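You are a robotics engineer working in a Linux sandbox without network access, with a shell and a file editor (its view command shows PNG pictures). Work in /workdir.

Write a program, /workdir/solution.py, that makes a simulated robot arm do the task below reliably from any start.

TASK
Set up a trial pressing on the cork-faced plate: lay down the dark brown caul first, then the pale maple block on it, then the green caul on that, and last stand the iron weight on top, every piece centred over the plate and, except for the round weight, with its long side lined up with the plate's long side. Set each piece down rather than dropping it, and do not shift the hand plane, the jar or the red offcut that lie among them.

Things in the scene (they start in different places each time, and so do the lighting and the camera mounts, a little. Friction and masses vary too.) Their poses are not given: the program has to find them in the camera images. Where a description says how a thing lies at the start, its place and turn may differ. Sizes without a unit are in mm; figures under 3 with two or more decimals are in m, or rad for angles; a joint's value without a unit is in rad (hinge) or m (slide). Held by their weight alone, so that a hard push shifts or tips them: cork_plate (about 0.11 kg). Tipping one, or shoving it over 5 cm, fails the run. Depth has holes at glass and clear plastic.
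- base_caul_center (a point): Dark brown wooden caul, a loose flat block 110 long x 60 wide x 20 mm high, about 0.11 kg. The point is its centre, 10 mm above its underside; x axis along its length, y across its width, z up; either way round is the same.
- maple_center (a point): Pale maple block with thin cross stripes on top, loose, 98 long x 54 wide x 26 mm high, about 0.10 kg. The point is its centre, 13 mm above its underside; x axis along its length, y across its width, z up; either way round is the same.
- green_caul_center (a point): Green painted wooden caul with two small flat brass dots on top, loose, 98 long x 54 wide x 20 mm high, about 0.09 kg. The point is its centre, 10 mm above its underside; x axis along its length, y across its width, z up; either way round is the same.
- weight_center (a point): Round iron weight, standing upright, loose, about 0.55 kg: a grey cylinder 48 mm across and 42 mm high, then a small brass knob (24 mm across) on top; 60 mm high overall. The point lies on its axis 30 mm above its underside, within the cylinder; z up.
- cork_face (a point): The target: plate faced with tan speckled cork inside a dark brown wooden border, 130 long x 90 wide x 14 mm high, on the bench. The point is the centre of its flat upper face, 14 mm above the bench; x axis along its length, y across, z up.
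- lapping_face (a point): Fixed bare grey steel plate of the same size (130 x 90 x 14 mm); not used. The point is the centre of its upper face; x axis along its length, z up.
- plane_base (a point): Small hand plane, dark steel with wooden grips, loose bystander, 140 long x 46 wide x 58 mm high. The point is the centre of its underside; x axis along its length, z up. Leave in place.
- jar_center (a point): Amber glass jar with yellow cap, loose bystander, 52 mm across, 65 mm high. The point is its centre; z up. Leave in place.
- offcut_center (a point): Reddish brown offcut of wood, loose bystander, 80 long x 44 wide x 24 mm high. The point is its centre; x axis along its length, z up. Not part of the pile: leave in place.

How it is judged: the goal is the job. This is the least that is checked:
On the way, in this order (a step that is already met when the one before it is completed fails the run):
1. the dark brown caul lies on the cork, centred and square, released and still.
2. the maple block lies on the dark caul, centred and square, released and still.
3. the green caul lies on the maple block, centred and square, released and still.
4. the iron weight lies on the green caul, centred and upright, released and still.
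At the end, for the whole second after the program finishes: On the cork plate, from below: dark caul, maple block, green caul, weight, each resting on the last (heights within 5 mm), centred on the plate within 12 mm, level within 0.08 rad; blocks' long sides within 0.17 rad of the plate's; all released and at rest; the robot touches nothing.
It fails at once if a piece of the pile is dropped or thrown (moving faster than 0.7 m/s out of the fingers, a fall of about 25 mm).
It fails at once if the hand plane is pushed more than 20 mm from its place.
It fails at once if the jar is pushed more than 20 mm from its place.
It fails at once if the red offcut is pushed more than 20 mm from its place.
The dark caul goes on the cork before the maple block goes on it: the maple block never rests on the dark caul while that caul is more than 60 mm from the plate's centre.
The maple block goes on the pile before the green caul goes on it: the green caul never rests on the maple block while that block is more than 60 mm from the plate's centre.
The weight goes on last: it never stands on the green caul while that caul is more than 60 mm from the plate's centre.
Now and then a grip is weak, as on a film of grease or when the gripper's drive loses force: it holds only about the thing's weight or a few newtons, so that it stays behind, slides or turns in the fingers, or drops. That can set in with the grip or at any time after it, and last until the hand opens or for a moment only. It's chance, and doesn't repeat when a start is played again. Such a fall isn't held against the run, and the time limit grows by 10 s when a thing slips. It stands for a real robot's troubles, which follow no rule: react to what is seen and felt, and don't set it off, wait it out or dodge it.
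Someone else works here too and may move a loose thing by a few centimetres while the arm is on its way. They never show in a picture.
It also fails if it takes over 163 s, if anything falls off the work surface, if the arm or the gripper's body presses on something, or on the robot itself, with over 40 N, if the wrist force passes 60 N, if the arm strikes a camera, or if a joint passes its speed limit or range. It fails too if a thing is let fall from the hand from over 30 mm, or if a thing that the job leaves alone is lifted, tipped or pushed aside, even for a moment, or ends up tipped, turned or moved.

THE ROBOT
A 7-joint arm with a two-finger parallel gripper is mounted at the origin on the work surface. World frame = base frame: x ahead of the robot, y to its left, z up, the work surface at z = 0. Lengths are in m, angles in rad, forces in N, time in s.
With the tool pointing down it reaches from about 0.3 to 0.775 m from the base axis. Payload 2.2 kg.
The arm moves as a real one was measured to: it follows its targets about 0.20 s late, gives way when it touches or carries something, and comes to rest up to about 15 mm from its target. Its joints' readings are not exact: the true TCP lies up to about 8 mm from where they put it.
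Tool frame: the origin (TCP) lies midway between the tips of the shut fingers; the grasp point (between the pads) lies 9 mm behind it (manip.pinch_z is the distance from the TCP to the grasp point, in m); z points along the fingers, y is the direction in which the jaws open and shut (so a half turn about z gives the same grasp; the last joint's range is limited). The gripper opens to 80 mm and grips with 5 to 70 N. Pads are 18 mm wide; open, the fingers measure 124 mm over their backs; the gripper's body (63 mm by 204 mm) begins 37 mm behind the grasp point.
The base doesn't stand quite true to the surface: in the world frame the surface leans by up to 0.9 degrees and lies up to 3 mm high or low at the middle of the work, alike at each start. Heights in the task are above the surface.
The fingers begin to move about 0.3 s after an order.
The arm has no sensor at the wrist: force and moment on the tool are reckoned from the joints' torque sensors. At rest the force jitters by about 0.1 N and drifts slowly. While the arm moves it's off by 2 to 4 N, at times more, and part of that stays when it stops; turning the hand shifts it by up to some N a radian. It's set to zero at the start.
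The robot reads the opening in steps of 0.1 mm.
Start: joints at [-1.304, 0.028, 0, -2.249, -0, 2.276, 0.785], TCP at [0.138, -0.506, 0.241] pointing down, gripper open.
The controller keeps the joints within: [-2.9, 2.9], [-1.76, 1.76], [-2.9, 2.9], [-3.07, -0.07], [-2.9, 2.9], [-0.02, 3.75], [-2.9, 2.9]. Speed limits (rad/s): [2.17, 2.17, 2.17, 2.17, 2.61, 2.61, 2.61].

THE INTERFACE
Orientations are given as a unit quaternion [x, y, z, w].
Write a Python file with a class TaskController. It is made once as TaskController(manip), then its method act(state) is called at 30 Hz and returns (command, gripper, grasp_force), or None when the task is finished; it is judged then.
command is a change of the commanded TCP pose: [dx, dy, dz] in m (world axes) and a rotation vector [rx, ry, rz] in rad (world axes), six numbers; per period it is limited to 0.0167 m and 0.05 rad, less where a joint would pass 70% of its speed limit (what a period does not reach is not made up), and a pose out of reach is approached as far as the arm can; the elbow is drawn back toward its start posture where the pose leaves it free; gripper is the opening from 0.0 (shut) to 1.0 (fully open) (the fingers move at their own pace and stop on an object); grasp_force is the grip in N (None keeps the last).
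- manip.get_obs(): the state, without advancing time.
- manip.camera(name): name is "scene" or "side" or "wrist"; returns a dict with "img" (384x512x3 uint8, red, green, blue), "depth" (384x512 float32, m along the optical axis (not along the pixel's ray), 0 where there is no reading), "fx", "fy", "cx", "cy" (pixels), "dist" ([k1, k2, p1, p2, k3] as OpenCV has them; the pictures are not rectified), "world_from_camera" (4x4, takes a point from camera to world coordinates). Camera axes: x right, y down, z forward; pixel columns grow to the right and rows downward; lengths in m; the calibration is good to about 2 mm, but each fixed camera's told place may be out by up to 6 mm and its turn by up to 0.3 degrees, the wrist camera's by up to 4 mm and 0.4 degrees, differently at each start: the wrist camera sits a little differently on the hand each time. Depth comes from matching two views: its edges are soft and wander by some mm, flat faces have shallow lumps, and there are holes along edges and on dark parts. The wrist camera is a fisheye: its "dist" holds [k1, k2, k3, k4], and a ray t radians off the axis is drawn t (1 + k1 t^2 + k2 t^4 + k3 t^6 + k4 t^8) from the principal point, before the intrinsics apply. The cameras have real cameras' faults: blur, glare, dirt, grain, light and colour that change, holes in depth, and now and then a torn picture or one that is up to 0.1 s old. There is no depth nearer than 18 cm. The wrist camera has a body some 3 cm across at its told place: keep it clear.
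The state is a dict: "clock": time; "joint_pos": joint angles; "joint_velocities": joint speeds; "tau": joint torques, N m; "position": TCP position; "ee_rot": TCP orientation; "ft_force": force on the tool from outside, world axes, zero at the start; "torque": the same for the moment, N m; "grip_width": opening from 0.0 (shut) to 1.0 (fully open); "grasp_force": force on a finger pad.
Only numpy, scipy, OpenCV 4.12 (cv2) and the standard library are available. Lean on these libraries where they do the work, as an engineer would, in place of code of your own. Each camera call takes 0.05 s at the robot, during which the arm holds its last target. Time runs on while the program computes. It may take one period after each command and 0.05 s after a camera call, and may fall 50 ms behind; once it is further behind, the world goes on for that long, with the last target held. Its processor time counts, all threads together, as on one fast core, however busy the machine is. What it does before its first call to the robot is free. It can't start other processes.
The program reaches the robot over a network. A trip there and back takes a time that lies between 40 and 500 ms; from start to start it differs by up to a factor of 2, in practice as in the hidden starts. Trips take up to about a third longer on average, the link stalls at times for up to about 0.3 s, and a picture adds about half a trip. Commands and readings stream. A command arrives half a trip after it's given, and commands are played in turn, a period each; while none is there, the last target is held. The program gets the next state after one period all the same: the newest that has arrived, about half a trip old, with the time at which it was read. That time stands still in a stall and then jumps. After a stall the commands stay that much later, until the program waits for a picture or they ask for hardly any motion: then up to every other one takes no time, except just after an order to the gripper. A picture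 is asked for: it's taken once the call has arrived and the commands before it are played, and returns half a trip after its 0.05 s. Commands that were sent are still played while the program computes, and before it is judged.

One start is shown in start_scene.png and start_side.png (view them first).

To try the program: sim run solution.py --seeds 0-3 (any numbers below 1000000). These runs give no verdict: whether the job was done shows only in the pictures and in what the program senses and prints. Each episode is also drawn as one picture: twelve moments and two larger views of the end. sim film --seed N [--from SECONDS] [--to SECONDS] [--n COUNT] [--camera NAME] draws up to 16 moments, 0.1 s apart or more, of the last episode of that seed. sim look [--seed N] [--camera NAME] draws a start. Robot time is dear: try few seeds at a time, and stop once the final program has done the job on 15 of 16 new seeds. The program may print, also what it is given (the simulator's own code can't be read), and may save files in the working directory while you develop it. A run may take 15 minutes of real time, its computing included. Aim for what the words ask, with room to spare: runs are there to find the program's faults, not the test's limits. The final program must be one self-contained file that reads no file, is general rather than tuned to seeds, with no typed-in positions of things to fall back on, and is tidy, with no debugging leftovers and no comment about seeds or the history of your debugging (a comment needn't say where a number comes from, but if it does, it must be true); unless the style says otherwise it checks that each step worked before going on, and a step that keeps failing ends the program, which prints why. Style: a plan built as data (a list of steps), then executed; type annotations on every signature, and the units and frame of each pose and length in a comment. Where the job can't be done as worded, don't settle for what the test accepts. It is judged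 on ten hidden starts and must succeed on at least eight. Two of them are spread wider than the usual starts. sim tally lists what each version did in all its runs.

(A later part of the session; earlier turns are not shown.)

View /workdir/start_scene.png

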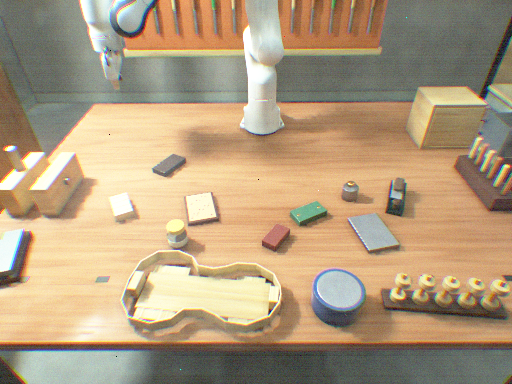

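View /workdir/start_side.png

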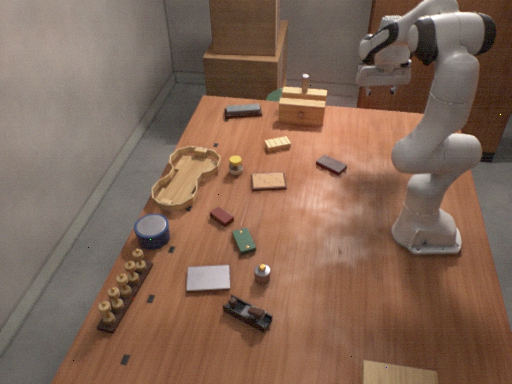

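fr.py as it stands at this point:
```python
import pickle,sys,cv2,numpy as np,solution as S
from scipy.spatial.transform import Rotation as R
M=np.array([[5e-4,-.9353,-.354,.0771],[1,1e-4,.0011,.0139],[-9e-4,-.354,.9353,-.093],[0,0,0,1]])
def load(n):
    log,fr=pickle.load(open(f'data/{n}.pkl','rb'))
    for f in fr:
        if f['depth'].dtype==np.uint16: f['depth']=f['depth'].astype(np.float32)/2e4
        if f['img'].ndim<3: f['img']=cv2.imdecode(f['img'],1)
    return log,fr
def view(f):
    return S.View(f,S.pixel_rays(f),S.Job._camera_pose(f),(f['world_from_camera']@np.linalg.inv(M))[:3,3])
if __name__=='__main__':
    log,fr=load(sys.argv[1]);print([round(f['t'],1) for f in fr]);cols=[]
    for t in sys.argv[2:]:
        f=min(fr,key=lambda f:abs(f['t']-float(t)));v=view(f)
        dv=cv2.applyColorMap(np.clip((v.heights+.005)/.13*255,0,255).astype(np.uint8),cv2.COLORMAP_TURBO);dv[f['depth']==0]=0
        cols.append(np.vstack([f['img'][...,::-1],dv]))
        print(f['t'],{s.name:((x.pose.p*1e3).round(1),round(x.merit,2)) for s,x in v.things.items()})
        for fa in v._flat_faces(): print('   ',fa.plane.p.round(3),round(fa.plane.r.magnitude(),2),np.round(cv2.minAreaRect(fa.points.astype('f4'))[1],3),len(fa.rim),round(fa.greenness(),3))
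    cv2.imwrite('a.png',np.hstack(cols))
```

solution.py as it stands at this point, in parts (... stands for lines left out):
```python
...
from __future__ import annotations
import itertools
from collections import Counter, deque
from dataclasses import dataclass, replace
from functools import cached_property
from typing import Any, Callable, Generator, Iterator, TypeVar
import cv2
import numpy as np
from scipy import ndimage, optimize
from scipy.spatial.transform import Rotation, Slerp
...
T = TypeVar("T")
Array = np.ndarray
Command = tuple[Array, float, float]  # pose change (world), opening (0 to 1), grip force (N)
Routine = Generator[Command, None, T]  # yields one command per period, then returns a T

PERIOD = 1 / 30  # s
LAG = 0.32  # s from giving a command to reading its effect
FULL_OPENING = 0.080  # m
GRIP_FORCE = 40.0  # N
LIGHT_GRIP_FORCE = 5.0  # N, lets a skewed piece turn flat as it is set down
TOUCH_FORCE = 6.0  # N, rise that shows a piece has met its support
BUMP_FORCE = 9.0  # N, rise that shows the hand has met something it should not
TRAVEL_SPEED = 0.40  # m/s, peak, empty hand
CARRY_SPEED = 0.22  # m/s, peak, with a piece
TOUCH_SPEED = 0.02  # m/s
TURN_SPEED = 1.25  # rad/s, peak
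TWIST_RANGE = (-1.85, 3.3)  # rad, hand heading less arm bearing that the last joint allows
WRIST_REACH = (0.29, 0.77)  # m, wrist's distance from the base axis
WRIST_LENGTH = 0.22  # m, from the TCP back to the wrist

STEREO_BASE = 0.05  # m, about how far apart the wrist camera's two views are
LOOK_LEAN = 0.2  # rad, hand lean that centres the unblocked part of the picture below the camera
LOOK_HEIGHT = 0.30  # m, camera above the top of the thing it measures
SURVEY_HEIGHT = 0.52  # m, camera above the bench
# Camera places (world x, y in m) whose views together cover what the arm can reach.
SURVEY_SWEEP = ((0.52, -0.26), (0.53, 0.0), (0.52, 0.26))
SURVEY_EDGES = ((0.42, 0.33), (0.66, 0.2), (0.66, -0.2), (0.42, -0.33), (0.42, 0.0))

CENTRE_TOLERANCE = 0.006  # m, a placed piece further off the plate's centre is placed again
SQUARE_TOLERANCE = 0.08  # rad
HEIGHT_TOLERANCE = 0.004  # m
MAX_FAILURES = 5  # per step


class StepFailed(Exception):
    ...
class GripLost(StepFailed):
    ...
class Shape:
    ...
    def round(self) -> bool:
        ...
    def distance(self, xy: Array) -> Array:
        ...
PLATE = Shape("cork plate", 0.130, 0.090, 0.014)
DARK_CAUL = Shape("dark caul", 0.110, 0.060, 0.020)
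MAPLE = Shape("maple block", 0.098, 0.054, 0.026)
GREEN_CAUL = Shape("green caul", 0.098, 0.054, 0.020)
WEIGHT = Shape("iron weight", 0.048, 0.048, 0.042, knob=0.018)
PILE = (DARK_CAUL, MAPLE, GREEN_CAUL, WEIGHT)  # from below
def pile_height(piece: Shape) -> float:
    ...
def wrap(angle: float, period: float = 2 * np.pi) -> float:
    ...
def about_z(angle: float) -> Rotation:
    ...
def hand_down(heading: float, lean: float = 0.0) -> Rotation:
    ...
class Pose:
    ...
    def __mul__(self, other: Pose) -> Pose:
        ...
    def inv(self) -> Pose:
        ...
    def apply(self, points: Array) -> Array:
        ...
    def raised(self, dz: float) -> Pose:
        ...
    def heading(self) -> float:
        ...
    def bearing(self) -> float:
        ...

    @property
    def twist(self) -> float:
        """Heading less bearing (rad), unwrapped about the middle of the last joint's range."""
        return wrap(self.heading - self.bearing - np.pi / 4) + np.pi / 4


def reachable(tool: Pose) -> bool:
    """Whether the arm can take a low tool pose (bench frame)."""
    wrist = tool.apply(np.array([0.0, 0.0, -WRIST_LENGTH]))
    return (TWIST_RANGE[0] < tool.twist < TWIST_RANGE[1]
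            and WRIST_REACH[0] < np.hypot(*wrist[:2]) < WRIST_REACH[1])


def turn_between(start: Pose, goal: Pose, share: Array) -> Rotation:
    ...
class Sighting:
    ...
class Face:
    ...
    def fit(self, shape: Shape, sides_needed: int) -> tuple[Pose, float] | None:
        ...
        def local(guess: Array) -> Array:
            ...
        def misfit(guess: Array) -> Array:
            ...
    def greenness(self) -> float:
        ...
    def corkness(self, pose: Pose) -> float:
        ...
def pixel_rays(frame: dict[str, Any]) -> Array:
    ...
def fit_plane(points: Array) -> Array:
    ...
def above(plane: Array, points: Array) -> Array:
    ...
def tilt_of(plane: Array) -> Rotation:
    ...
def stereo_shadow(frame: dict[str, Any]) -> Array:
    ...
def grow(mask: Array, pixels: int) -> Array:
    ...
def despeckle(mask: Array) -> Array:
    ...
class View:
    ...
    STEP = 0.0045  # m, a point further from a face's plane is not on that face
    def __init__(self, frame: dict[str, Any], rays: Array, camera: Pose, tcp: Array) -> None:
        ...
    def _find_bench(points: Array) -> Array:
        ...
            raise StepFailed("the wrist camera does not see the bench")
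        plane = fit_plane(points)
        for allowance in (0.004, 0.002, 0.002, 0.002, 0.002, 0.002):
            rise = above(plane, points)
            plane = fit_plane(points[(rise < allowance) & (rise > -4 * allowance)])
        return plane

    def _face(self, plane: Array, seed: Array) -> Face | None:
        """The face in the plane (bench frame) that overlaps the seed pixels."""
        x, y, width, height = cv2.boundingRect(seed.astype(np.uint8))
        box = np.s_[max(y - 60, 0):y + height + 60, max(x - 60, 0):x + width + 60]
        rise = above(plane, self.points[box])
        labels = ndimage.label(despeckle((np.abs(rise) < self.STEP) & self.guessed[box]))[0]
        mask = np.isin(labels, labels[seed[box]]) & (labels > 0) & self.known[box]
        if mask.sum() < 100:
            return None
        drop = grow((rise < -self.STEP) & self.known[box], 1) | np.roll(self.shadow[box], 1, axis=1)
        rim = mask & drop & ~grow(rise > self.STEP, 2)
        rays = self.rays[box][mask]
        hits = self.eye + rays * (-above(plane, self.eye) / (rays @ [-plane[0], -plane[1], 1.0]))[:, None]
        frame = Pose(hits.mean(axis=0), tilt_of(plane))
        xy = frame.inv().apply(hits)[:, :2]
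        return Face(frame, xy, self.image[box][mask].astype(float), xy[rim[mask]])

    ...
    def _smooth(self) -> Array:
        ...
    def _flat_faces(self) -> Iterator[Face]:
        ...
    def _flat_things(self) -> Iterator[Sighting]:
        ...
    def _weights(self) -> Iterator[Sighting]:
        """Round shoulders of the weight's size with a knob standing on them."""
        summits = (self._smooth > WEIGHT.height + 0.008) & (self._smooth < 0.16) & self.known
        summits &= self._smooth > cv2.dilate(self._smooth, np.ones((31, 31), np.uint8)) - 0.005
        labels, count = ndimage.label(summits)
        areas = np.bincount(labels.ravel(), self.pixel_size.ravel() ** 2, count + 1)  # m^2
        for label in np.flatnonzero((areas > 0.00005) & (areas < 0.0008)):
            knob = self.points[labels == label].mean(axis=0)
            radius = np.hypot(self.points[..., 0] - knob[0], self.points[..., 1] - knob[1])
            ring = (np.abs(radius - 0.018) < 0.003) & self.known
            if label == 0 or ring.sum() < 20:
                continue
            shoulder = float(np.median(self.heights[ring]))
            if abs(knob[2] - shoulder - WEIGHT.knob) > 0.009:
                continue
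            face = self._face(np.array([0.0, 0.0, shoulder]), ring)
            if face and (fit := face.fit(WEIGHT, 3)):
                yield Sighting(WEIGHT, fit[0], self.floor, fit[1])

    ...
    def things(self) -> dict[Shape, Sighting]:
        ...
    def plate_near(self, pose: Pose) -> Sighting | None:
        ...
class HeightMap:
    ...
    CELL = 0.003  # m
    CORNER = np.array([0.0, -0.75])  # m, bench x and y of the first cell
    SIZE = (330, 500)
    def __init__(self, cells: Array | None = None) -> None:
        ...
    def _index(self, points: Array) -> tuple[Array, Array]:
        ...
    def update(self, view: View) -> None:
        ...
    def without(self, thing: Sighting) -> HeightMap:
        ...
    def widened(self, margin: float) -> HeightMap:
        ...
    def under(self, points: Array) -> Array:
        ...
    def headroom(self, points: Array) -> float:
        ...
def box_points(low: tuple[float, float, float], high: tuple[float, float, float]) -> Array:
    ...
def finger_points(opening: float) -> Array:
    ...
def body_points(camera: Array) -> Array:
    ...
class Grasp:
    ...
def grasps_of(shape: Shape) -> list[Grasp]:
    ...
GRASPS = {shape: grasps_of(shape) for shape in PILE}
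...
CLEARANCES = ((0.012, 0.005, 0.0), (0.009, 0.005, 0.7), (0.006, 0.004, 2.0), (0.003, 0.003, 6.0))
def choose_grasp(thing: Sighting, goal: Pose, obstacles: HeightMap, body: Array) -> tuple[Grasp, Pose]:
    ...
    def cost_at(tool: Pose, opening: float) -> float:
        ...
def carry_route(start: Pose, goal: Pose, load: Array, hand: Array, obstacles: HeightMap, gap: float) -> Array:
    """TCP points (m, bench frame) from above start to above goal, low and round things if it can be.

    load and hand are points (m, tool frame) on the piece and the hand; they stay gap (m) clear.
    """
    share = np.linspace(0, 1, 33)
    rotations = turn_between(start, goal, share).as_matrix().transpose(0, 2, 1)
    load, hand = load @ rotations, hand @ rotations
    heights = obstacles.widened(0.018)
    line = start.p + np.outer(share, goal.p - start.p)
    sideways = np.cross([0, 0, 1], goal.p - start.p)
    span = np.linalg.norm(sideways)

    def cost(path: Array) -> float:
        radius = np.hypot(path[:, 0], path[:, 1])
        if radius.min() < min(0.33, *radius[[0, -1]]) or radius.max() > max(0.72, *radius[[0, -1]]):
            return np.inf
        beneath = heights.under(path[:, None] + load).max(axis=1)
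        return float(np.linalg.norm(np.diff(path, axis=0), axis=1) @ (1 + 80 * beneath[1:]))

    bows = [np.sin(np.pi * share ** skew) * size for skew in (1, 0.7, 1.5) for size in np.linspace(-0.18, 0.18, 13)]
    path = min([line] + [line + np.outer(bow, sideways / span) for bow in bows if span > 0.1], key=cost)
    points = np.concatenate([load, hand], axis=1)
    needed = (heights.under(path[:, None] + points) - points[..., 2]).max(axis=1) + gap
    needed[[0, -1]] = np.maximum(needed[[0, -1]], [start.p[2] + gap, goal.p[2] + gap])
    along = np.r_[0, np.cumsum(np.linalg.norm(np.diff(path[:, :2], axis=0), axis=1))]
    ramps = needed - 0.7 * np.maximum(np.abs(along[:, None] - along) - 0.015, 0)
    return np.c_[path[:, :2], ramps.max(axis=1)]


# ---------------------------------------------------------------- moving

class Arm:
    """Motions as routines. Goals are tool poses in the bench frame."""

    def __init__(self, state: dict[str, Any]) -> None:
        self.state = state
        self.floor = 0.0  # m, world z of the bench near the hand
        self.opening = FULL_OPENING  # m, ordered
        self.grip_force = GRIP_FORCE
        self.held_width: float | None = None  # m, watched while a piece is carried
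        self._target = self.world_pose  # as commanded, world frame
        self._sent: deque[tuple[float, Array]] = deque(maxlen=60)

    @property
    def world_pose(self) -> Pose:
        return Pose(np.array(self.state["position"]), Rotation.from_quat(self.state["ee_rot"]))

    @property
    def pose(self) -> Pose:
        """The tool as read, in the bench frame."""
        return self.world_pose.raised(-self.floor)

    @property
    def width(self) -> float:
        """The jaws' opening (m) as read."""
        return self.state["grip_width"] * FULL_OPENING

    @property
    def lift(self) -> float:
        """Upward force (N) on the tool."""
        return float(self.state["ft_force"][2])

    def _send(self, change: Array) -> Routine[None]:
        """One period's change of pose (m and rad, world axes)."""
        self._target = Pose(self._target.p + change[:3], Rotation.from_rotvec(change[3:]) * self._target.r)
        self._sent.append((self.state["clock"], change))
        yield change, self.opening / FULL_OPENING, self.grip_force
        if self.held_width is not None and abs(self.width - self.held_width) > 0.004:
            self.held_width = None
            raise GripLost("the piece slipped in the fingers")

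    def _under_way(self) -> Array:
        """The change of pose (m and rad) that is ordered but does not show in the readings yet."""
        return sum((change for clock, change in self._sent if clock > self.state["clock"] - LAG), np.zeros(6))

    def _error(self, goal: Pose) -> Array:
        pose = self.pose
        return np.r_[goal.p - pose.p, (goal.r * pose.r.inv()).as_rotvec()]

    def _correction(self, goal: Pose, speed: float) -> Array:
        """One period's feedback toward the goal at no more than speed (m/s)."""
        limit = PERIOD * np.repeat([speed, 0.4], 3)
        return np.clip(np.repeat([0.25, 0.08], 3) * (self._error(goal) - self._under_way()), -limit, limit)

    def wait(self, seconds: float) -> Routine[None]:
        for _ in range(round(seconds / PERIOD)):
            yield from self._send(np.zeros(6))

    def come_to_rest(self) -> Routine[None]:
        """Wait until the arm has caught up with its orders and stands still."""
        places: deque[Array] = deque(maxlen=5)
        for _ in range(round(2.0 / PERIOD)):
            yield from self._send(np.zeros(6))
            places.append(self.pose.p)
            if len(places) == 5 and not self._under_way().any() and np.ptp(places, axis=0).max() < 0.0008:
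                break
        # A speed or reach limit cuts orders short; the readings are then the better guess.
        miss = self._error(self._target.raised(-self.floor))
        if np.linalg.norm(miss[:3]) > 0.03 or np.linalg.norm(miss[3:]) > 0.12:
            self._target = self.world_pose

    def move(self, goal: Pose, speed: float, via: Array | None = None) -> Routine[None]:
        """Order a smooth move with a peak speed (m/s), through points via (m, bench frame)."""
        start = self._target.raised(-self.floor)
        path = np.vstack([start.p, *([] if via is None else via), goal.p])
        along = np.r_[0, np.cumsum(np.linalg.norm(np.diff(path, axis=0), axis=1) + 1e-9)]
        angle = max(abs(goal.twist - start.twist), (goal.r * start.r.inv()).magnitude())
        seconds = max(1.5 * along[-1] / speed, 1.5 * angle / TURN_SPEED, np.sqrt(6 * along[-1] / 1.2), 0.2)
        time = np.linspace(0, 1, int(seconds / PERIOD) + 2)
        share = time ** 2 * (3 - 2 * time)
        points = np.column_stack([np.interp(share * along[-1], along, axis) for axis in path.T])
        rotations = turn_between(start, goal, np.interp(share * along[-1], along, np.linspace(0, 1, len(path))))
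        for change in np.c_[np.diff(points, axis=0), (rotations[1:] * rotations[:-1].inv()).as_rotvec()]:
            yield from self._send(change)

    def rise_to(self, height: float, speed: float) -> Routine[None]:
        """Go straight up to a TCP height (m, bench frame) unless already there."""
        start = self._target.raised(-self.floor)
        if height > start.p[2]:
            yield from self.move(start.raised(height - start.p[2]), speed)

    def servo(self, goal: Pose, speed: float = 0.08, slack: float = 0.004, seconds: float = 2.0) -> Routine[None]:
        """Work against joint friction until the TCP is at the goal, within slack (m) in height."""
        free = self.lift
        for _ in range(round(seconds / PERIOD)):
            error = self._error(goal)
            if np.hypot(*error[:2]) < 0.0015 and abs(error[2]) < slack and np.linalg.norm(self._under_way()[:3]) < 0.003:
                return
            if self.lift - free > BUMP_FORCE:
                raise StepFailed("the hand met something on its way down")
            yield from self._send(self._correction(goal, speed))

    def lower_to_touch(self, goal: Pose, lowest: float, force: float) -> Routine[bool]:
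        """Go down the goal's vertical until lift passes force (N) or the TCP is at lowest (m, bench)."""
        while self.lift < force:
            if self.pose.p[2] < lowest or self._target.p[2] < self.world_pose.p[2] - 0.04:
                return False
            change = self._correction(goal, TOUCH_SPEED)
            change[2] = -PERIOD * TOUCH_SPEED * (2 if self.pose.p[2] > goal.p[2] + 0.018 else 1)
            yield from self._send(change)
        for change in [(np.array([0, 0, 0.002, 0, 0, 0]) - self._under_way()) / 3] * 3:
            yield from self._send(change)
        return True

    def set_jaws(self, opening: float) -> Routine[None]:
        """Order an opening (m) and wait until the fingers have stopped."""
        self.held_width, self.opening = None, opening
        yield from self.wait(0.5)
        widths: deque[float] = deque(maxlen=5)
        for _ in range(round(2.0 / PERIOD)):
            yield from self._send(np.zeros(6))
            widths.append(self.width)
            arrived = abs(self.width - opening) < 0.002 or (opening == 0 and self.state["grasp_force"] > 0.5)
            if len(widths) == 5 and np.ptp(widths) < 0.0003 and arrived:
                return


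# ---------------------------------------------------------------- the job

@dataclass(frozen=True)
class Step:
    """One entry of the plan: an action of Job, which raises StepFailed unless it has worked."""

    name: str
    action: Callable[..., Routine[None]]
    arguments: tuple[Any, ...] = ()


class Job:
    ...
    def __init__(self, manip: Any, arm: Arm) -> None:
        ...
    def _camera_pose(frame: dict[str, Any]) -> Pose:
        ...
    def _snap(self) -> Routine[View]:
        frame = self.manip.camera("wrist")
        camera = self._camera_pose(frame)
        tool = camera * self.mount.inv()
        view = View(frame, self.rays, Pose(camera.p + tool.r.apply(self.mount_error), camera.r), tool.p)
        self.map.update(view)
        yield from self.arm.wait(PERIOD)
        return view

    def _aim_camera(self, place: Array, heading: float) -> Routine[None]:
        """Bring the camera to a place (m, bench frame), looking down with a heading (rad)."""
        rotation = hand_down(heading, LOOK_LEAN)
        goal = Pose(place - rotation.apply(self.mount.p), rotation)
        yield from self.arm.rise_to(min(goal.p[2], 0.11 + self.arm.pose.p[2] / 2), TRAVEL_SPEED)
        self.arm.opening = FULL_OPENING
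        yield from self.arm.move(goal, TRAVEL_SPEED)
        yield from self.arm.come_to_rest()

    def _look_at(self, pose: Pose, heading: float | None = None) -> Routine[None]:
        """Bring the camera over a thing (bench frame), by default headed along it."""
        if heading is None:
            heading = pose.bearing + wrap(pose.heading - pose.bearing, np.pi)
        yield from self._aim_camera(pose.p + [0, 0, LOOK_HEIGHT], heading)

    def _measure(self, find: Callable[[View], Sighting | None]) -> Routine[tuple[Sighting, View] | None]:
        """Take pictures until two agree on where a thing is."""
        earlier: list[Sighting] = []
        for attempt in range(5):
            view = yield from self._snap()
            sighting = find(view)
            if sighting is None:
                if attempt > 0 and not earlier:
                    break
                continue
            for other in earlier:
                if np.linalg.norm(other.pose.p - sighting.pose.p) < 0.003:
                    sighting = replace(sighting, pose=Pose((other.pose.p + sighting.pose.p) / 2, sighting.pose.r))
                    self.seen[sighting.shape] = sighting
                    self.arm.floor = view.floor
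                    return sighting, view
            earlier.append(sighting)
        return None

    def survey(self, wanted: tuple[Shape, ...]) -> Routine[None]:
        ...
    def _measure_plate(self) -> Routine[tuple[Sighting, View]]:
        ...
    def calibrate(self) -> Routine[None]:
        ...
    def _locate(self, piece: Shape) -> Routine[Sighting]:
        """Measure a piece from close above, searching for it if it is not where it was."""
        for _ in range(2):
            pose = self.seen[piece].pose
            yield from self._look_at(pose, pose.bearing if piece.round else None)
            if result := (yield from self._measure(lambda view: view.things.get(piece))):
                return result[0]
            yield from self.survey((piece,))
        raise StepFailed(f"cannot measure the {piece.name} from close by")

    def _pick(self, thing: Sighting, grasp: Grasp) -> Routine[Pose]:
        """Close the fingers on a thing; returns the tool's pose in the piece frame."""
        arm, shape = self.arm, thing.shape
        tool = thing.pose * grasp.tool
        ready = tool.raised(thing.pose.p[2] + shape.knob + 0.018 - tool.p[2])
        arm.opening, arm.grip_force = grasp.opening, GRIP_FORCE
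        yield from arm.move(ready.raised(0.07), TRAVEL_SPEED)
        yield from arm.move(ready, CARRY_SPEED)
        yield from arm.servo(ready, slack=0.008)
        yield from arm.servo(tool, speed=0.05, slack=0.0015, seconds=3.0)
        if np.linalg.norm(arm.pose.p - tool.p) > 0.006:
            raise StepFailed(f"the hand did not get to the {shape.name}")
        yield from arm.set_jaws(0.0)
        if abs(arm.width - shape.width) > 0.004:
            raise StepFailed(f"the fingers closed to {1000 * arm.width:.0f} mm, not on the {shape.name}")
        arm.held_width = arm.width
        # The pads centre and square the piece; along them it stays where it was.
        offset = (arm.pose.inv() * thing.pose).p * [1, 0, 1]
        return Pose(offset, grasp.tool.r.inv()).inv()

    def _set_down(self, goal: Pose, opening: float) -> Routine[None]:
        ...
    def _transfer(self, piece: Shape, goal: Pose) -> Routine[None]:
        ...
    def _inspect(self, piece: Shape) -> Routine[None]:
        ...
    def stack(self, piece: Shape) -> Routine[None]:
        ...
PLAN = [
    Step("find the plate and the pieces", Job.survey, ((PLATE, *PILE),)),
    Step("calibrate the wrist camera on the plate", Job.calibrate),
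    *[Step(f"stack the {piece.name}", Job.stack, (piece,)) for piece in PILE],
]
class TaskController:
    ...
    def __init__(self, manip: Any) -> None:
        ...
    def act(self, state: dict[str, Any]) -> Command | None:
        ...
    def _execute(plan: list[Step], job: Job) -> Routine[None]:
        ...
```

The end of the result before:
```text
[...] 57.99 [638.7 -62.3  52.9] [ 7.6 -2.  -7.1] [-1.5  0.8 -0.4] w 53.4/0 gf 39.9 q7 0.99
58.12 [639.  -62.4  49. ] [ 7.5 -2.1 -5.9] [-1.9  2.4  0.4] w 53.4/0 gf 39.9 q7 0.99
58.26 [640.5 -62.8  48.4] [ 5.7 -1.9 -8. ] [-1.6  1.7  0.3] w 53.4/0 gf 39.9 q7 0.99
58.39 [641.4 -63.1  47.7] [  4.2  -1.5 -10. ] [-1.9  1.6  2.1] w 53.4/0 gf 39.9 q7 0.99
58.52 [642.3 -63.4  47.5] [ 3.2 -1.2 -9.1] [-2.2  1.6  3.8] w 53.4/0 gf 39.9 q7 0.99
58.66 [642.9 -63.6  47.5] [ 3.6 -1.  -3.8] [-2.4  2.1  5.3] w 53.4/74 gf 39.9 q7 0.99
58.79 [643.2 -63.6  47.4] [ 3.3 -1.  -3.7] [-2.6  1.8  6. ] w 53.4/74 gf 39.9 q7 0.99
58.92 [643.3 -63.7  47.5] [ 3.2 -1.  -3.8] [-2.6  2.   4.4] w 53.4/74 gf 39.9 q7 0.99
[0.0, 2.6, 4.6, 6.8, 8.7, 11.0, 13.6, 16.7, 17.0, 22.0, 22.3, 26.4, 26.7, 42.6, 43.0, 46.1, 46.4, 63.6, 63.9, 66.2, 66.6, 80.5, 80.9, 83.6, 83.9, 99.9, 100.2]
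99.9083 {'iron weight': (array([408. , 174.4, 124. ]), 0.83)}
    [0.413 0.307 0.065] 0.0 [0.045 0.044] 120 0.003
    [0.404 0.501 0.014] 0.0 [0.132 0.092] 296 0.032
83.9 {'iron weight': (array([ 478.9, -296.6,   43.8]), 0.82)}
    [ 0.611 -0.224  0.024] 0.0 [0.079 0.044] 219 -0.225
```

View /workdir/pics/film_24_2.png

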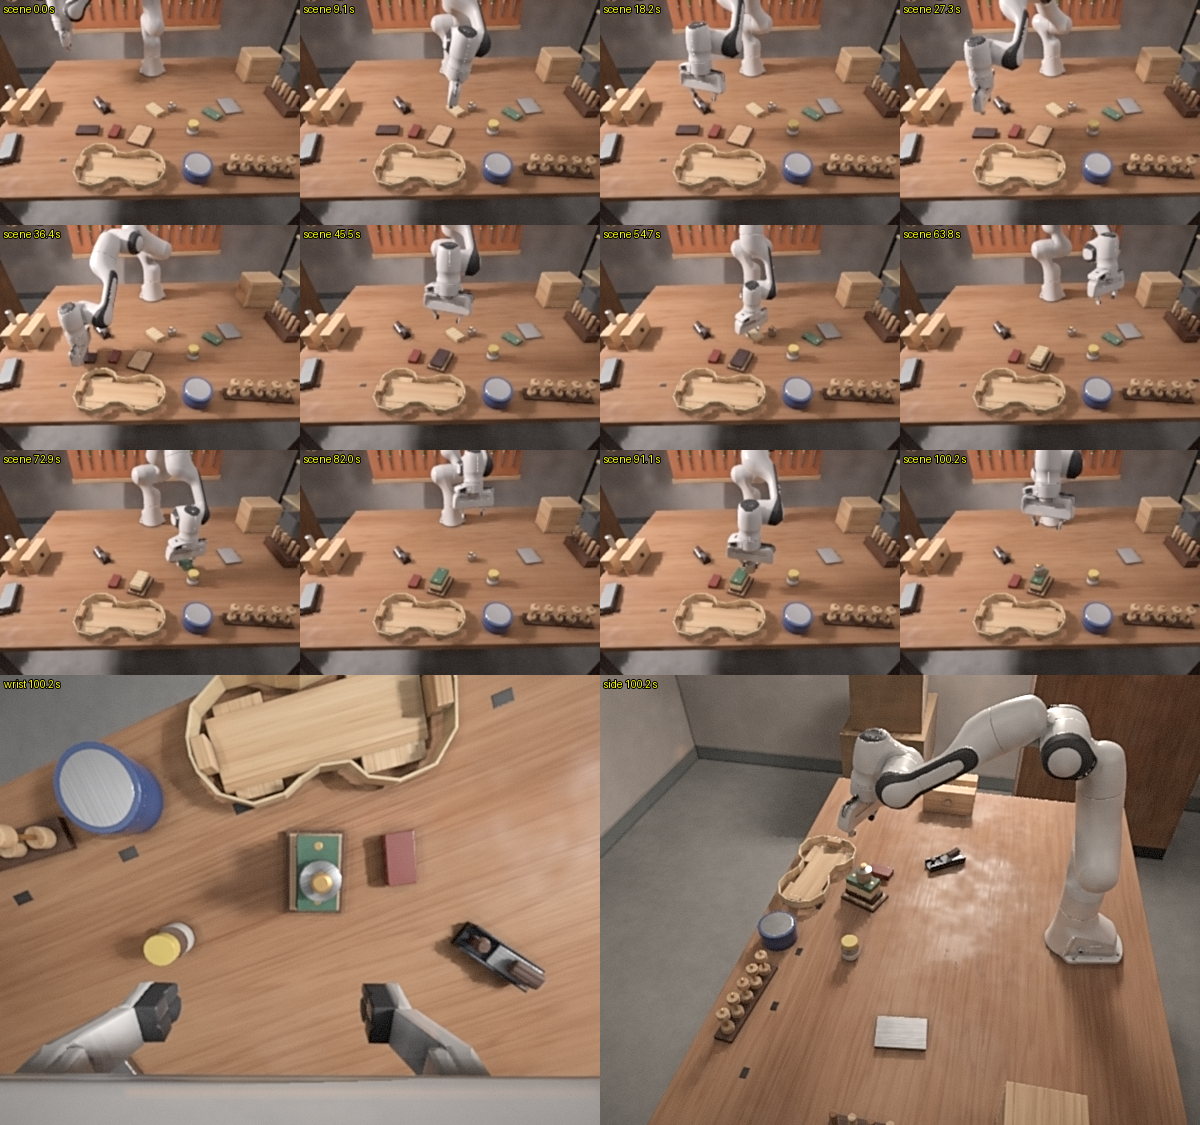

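```bash
cd /workdir; python3 fr.py rd81a 2.6 4.6 6.8;python3 fr.py rfb9d 2.6 4.6 6.8
```

View /workdir/a.png

```text
[0.0, 2.5, 4.3, 6.4, 7.8, 10.1, 12.5, 15.5, 15.7, 20.6, 20.8, 25.1, 25.4, 38.1, 38.3, 40.2, 40.4, 53.8, 54.0, 56.3, 56.6, 69.4, 69.7, 71.5, 71.8, 83.7, 84.2]
2.475 {'green caul': (array([464.4, 201.9,  20.3]), 0.53), 'maple block': (array([ 540.9, -390.4,   26.2]), 0.69), 'dark caul': (array([563.8,  45.2,  20.3]), 0.69), 'cork plate': (array([ 405., -194.,   14.]), 0.77)}
    [ 0.71  -0.662  0.036] 0.0 [0.121 0.056] 189 0.004
    [0.565 0.043 0.02 ] 0.0 [0.062 0.11 ] 238 -0.104
    [ 0.541 -0.39   0.026] 0.0 [0.053 0.098] 252 -0.027
    [ 0.455 -0.64   0.1  ] 0.0 [0.195 0.053] 197 -0.017
    [0.467 0.196 0.02 ] 0.0 [0.052 0.102] 97 0.174
    [ 0.463 -0.107  0.065] 0.0 [0.048 0.045] 105 -0.047
    [ 0.407 -0.195  0.014] 0.0 [0.09  0.129] 310 -0.091
4.3 {'cork plate': (array([ 411.2, -190.5,   14.1]), 0.67), 'maple block': (array([ 546.2, -386. ,   26.1]), 0.69), 'green caul': (array([470.3, 205.9,  20.2]), 0.72), 'dark caul': (array([569.4,  49.8,  20.2]), 0.77)}
    [0.632 0.233 0.024] 0.0 [0.081 0.043] 158 -0.282
    [0.569 0.049 0.02 ] 0.0 [0.06 0.11] 292 -0.068
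    [ 0.545 -0.384  0.026] 0.0 [0.054 0.099] 188 0.0
    [0.471 0.205 0.02 ] 0.0 [0.055 0.1  ] 216 0.155
    [0.423 0.459 0.014] 0.0 [0.13  0.096] 169 -0.018
    [ 0.47  -0.102  0.065] 0.0 [0.044 0.043] 114 -0.026
    [ 0.413 -0.19   0.014] 0.0 [0.091 0.128] 305 -0.055
6.3583 {'dark caul': (array([574.5,  54.3,  20.2]), 0.69), 'green caul': (array([474.8, 210.2,  20.2]), 0.75)}
    [0.636 0.239 0.024] 0.0 [0.08  0.043] 170 -0.209
    [0.573 0.056 0.02 ] 0.0 [0.061 0.112] 260 -0.054
    [0.475 0.21  0.02 ] 0.0 [0.054 0.097] 250 0.139
    [0.408 0.691 0.05 ] 0.0 [0.07  0.238] 176 -0.177
    [0.43  0.467 0.014] 0.0 [0.129 0.092] 290 -0.013
    [ 0.411 -0.184  0.014] 0.0 [0.092 0.128] 145 -0.02
[0.0, 2.6, 4.6, 6.8, 8.7, 11.0, 13.6, 16.7, 17.0, 22.0, 22.3, 26.4, 26.7, 42.6, 43.0, 46.1, 46.4, 63.6, 63.9, 66.2, 66.6, 80.5, 80.9, 83.6, 83.9, 99.9, 100.2]
2.5917 {'dark caul': (array([568.5,  67.5,  20.1]), 0.65), 'cork plate': (array([394.1, 162.7,  14.2]), 0.65), 'maple block': (array([ 437.5, -400.6,   26.3]), 0.75)}
    [ 0.711 -0.659  0.036] 0.0 [0.122 0.057] 187 0.045
    [ 0.608 -0.227  0.024] 0.0 [0.079 0.045] 204 -0.199
    [0.569 0.066 0.02 ] 0.0 [0.064 0.109] 232 -0.047
    [ 0.455 -0.637  0.1  ] 0.0 [0.197 0.054] 226 -0.062
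    [ 0.438 -0.4    0.026] 0.0 [0.054 0.097] 248 -0.034
    [0.395 0.161 0.014] 0.0 [0.092 0.128] 232 -0.068
4.5667 {'cork plate': (array([399.1, 167. ,  14.1]), 0.69), 'maple block': (array([ 444.6, -398.1,   26.4]), 0.7), 'green caul': (array([653.6, 204.2,  20.3]), 0.71), 'dark caul': (array([574.3,  71.2,  20.3]), 0.77)}
    [0.652 0.203 0.02 ] 0.0 [0.099 0.054] 224 0.152
    [ 0.614 -0.222  0.024] 0.0 [0.079 0.046] 192 -0.217
    [0.574 0.071 0.02 ] 0.0 [0.06  0.109] 296 -0.042
    [ 0.444 -0.397  0.026] 0.0 [0.056 0.1  ] 186 -0.021
    [0.401 0.166 0.014] 0.0 [0.09  0.128] 294 -0.064
    [0.393 0.476 0.014] 0.0 [0.096 0.094] 135 0.037
6.7917 {'green caul': (array([658.1, 208.7,  20.3]), 0.76), 'dark caul': (array([579. ,  76.3,  20.3]), 0.81)}
    [0.658 0.209 0.02 ] 0.0 [0.097 0.054] 254 0.152
    [0.578 0.077 0.02 ] 0.0 [0.061 0.109] 276 -0.037
    [0.404 0.695 0.05 ] 0.0 [0.072 0.24 ] 181 -0.106
    [0.406 0.172 0.014] 0.0 [0.091 0.129] 324 -0.063
    [0.406 0.501 0.014] 0.0 [0.133 0.092] 316 0.035
    [0.415 0.305 0.065] 0.0 [0.044 0.045] 107 0.004
```

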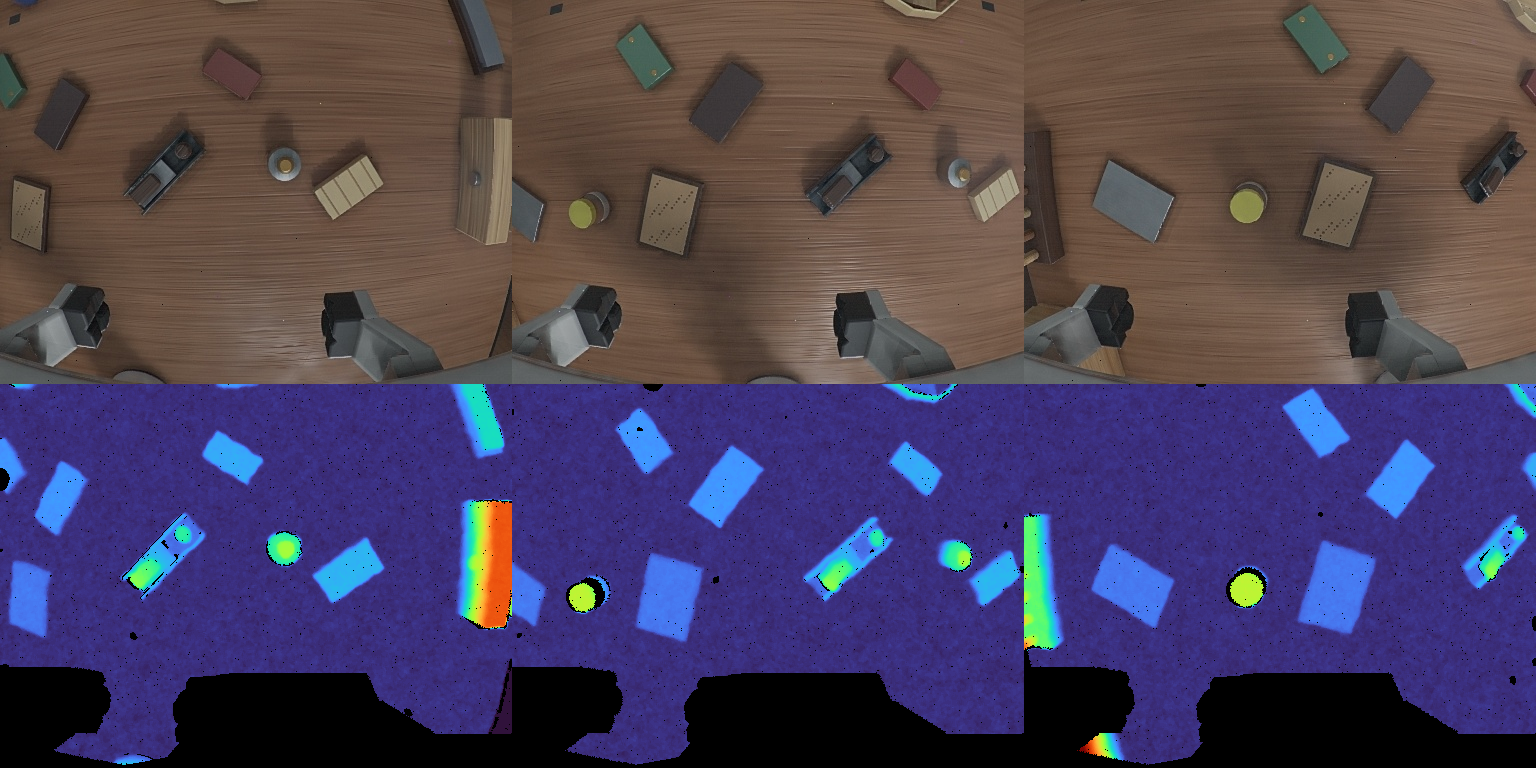

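```bash
cd /workdir; python3 - <<'E'
from fr import *
log,fr=load('rfb9d')
for t,c in((2.6,(.475,-.301)),(83.9,None),(99.9,None)):
    f=min(fr,key=lambda f:abs(f['t']-t));v=view(f)
    if c is None:c=v.things[S.WEIGHT].pose.p
    r=np.hypot(v.points[...,0]-c[0],v.points[...,1]-c[1])
    print([(k,round(float(np.median(v.heights[(abs(r-k/1e3)<.001)&v.known]))*1e3,1)) for k in range(1,30,2)])
E
```

```text
[(1, 60.4), (3, 60.6), (5, 60.4), (7, 60.0), (9, 58.9), (11, 55.3), (13, 48.3), (15, 45.3), (17, 44.5), (19, 43.6), (21, 42.0), (23, 38.1), (25, 17.3), (27, 1.2), (29, 0.6)]
[(1, 60.5), (3, 60.3), (5, 60.2), (7, 59.8), (9, 59.0), (11, 55.9), (13, 46.6), (15, 44.6), (17, 44.1), (19, 43.6), (21, 42.9), (23, 41.4), (25, 30.6), (27, 9.4), (29, 1.0)]
[(1, 140.7), (3, 140.5), (5, 140.2), (7, 140.0), (9, 139.2), (11, 136.7), (13, 126.6), (15, 124.9), (17, 124.3), (19, 123.7), (21, 123.2), (23, 121.7), (25, 94.5), (27, 80.8), (29, 80.3)]
```

```bash
cd /workdir; cat > ed2.py <<'E'
s=open('solution.py').read()
def rep(a,b):
    global s
    assert s.count(a)==1,(s.count(a),a); s=s.replace(a,b)
def between(a,b,new):
    global s
    i=s.index(a); j=s.index(b,i) if b else len(s); s=s[:i]+new+s[j:]
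rep('''seed: Array) -> Face | None:
        """The face in the plane (bench frame) that overlaps the seed pixels."""''','''seed: Array, knob: float = 0.0) -> Face | None:
        """The face in the plane (bench frame) that overlaps the seed pixels, with a knob (m) on it."""''')
rep('''        labels = ndimage.label(despeckle((np.abs(rise) < self.STEP) & self.guessed[box]))[0]
''','''        below, beyond = rise < -self.STEP, rise > self.STEP + knob
        labels = ndimage.label(despeckle(~below & ~beyond & self.guessed[box]))[0]
''')
rep("grow((rise < -self.STEP) & self.known[box], 1)","grow(below & self.known[box], 1)")
rep("~grow(rise > self.STEP, 2)","~grow(beyond, 2)")
between('            knob = self.points[labels == label]','            if face and (fit','''            knob = self.points[labels == label]
            shoulder = float(np.percentile(knob[:, 2], 75)) - WEIGHT.knob
            radius = np.linalg.norm(self.points[..., :2] - knob[:, :2].mean(axis=0), axis=-1)
            ring = (np.abs(radius - 0.018) < 0.003) & self.known
            if label == 0 or ring.sum() < 20 or abs(np.median(self.heights[ring]) - shoulder) > 0.006:
                continue
            face = self._face(np.array([0.0, 0.0, shoulder]), ring, WEIGHT.knob)
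''')
rep('''TOUCH_FORCE = 6.0  # N, rise that shows a piece has met its support
BUMP_FORCE = 9.0  # N, rise that shows the hand has met something it should not
''','''TOUCH_FORCE = 4.5  # N, rise that shows a piece has met its support where that was expected
BUMP_FORCE = 8.0  # N, rise that shows contact anywhere else
''')
rep("TOUCH_SPEED = 0.02  # m/s\n","DESCENT_SPEED = 0.04  # m/s, close to a piece or the pile\nTOUCH_SPEED = 0.014  # m/s\n")
rep('''SURVEY_HEIGHT =''','''LAST_LOOK_HEIGHT = 0.205  # m, likewise, as low as depth can be had
SURVEY_HEIGHT =''')
rep("CENTRE_TOLERANCE = 0.006","CENTRE_TOLERANCE = 0.007")
between('    def servo(','    def set_jaws','''    def descend(self, goal: Pose, gate: float) -> Routine[None]:
        """Go down to the goal against joint friction, below gate (m, bench) only when in line."""
        free = self.lift
        for _ in range(round(4.5 / PERIOD)):
            error, under_way = self._error(goal), self._under_way()
            aside = np.hypot(*error[:2])
            if aside < 0.003 and error[2] > -0.0015:
                return
            if self.lift - free > BUMP_FORCE:
                raise StepFailed("the hand met something on its way down")
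            change = self._correction(goal, DESCENT_SPEED)
            waiting = aside > 0.004 and gate - 0.008 < self.pose.p[2] + under_way[2] < gate
            change[2] = 0.0 if waiting else np.clip(0.6 * change[2] / 0.6, -PERIOD * DESCENT_SPEED, 0.0)
            yield from self._send(change)

    def lower_to_touch(self, goal: Pose, free: float, firm: float, lowest: float) -> Routine[None]:
        """Go down the goal's vertical until something carries the load, then ease off.

        free (N) is the lift in the air. Near the goal a light touch is enough; above it the lift
        must rise by firm (N). The TCP goes no lower than lowest (m, bench frame).
        """
        while self.pose.p[2] > lowest and self._target.p[2] > self.world_pose.p[2] - 0.04:
            height = self.pose.p[2] - goal.p[2]
            if self.lift - free > (TOUCH_FORCE if height < 0.003 else firm):
                break
            change = self._correction(goal, DESCENT_SPEED)
            change[2] = -PERIOD * np.interp(height, [0.006, 0.03], [TOUCH_SPEED, DESCENT_SPEED])
            yield from self._send(change)
        for change in [(np.array([0, 0, 0.002, 0, 0, 0]) - self._under_way()) / 3] * 3:
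            yield from self._send(change)

    def line_up(self, goal: Pose) -> Routine[None]:
        """Let the arm catch up, then bring it over the goal without changing its height."""
        yield from self.wait(LAG)
        for _ in range(round(1.5 / PERIOD)):
            if np.hypot(*self._error(goal)[:2]) < 0.004:
                return
            yield from self._send(self._correction(goal, DESCENT_SPEED) * [1, 1, 0, 1, 1, 1])

''')
rep("np.clip(0.6 * change[2] / 0.6, -PERIOD * DESCENT_SPEED, 0.0)","min(change[2], 0.0)")
rep('''    arguments: tuple[Any, ...] = ()
''','''    arguments: tuple[Any, ...] = ()
    go_back: int = 0  # how many steps earlier to resume after a failure
''')
rep('''        self.map.update(view)
        yield from self.arm.wait(PERIOD)''','''        if view.eye[2] > LOOK_HEIGHT - 0.02:  # from lower down the tall things give no depth
            self.map.update(view)
        yield from self.arm.wait(PERIOD)''')
rep('''        yield from self.arm.rise_to(min(goal.p[2], 0.11 + self.arm.pose.p[2] / 2), TRAVEL_SPEED)
''','''        hand = np.vstack([self.body, finger_points(FULL_OPENING)])
        goal = goal.raised(max(0.025 - self.map.widened(0.015).headroom(goal.apply(hand)), 0.0))
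        if self.arm.pose.p[2] < min(goal.p[2] - 0.02, 0.15):
            yield from self.arm.rise_to(max(self.arm.pose.p[2] + 0.07, 0.12), TRAVEL_SPEED)
''')
between('    def _look_at(','    def _measure(','''    def _look_at(self, pose: Pose, heading: float, height: float = LOOK_HEIGHT) -> Routine[None]:
        """Bring the camera to a height (m) over a thing (bench frame), with a heading (rad)."""
        yield from self._aim_camera(pose.raised(height).p, heading)

''')
rep('''def reachable(''','''def heading_along(pose: Pose) -> float:
    """The heading (rad) along a thing (bench frame) that points most nearly away from the base."""
    return pose.bearing + wrap(pose.heading - pose.bearing, np.pi)


def reachable(''')
rep("pose.bearing if piece.round else None","pose.bearing if piece.round else heading_along(pose)")
between('    def _pick(','class TaskController','''    def _plan_pick(self, piece: Shape, goal: Pose) -> Routine[tuple[Sighting, Grasp, Pose]]:
        """Choose a grasp, then confirm from as low as possible that the piece has not been moved."""
        for _ in range(3):
            thing = yield from self._locate(piece)
            grasp, turned = choose_grasp(thing, goal, self.map.without(thing), self.body)
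            yield from self._look_at(thing.pose, (thing.pose * grasp.tool).heading, LAST_LOOK_HEIGHT)
            view = yield from self._snap()
            latest = view.things.get(piece) or (yield from self._snap()).things.get(piece)
            if latest is None:
                continue
            self.seen[piece] = latest
            turn = 0.0 if piece.round else wrap(latest.pose.heading - thing.pose.heading, np.pi)
            if np.linalg.norm(latest.pose.p - thing.pose.p) < 0.006 and abs(turn) < 0.06:
                self.arm.floor = latest.floor
                return replace(thing, pose=Pose(latest.pose.p, about_z(turn) * thing.pose.r)), grasp, turned
            print(f"The {piece.name} has moved; measuring it again.")
        raise StepFailed(f"cannot confirm where the {piece.name} is")

    def _pick(self, thing: Sighting, grasp: Grasp) -> Routine[Pose]:
        """Close the fingers on a thing; returns the tool's pose in the piece frame."""
        arm, shape = self.arm, thing.shape
        tool = thing.pose * grasp.tool
        arm.opening, arm.grip_force = grasp.opening, GRIP_FORCE
        over = tool.raised(0.06)
        yield from arm.move(over, CARRY_SPEED, via=np.array([[*tool.p[:2], max(arm.pose.p[2] - 0.015, over.p[2])]]))
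        try:
            yield from arm.descend(tool, gate=thing.pose.p[2] + 0.012)
            if np.linalg.norm(arm.pose.p - tool.p) > 0.006:
                raise StepFailed(f"the hand did not get to the {shape.name}")
            yield from arm.set_jaws(0.0)
            if abs(arm.width - shape.width) > 0.004:
                raise StepFailed(f"the fingers closed to {1000 * arm.width:.0f} mm, not on the {shape.name}")
        except StepFailed:
            yield from arm.set_jaws(grasp.opening)
            raise
        arm.held_width = arm.width
        # The pads centre and square the piece; along them it stays where it was.
        offset = (arm.pose.inv() * thing.pose).p * [1, 0, 1]
        return Pose(offset, grasp.tool.r.inv()).inv()

    def _set_down(self, goal: Pose, opening: float) -> Routine[None]:
        """Lower the held piece toward a tool pose (bench frame) until it rests, then open (m)."""
        arm = self.arm
        free = arm.lift
        yield from arm.lower_to_touch(goal, free, BUMP_FORCE, lowest=0.0)
        if arm.pose.p[2] > goal.p[2] + 0.008:  # it has slid or turned in the fingers
            arm.grip_force = LIGHT_GRIP_FORCE
            yield from arm.wait(0.5)
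            yield from arm.lower_to_touch(goal, free, 1.5 * BUMP_FORCE, lowest=goal.p[2] + 0.003)
        yield from arm.set_jaws(opening)

    def place(self, piece: Shape) -> Routine[None]:
        """Take a piece from where it lies and set it down on the pile."""
        arm, plate = self.arm, self.seen[PLATE]
        goal = Pose(np.array([*plate.pose.p[:2], pile_height(piece)]), plate.pose.r)
        thing, grasp, goal = yield from self._plan_pick(piece, goal)
        tool = yield from self._pick(thing, grasp)
        self.map = self.map.without(thing)
        half = np.array([piece.length, piece.width]) / 2
        load = tool.inv().apply(box_points((*-half, -piece.height), (*half, -piece.height)))
        hand = np.vstack([self.body, finger_points(piece.width)])
        down = goal * tool
        route = carry_route(arm.pose, down, load, hand, self.map, gap=0.035 if piece.round else 0.03)
        try:
            yield from arm.rise_to(route[0, 2], CARRY_SPEED / 2)
            arm.floor = plate.floor
            yield from arm.move(Pose(route[-1], down.r), CARRY_SPEED, via=route[1:-1])
            yield from arm.line_up(down)
            yield from self._set_down(down, grasp.opening)
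        except GripLost:
            self.seen[piece] = replace(thing, pose=Pose((arm.pose * tool.inv()).p * [1, 1, 0] + [0, 0, piece.height],
                                                        (arm.pose * tool.inv()).r))
            yield from arm.wait(0.4)
            yield from arm.come_to_rest()
            if arm.width > 0.005:  # still hanging in the fingers
                yield from self._set_down(arm.pose, grasp.opening)
            raise
        self.seen[piece] = replace(thing, pose=goal)

    def check(self, layers: int) -> Routine[None]:
        """Measure the plate and check the top one of the layers that the pile should have by now."""
        plate = self.seen[PLATE].pose
        top = (PLATE, *PILE)[layers]
        heading = heading_along(plate)
        # Toward one end, so that the pile cannot hide both, and with the two views astride the pile.
        aside = about_z(heading).apply([0.025, STEREO_BASE / 3, 0.0])
        yield from self._aim_camera(np.array([*plate.p[:2], pile_height(top) + LOOK_HEIGHT]) + aside, heading)
        base, view = yield from self._measure_plate()
        if top is PLATE:
            return
        things = view.things if top in view.things else (yield from self._snap()).things
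        self.seen.update({piece: things[piece] for piece in PILE if piece in things})
        if top not in things:
            if any(np.hypot(*(things[piece].pose.p - base.pose.p)[:2]) < 0.08
                   for piece in PILE[layers:] if piece in things):
                return  # hidden by a later piece that has slipped onto it
            raise StepFailed(f"the {top.name} is not on the pile")
        offset = base.pose.inv() * things[top].pose
        turn = 0.0 if top.round else wrap(offset.heading, np.pi)
        rise = things[top].pose.p[2] - pile_height(top)
        report = (f"the {top.name} is {1000 * offset.p[0]:+.1f}, {1000 * offset.p[1]:+.1f} mm off centre, "
                  f"{1000 * rise:+.1f} mm off in height and {turn:+.3f} rad off square")
        if (np.hypot(*offset.p[:2]) > CENTRE_TOLERANCE or abs(turn) > SQUARE_TOLERANCE
                or abs(rise) > HEIGHT_TOLERANCE or abs(offset.r.as_matrix()[2, 2]) < np.cos(0.06)):
            raise StepFailed(report)
        print(f"Checked: {report}.")


PLAN = [
    Step("find the plate and the pieces", Job.survey, ((PLATE, *PILE),)),
    Step("calibrate the wrist camera on the plate", Job.calibrate, go_back=1),
    Step("place the dark caul", Job.place, (DARK_CAUL,)),
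    Step("check the dark caul", Job.check, (1,), go_back=1),
    Step("place the maple block", Job.place, (MAPLE,)),
    Step("check the maple block", Job.check, (2,), go_back=1),
    Step("place the green caul", Job.place, (GREEN_CAUL,)),
    Step("check the green caul", Job.check, (3,), go_back=1),
    Step("place the iron weight", Job.place, (WEIGHT,)),
    Step("check the iron weight", Job.check, (4,), go_back=1),
]


''')
open('solution.py','w').write(s)
E
python3 ed2.py
```

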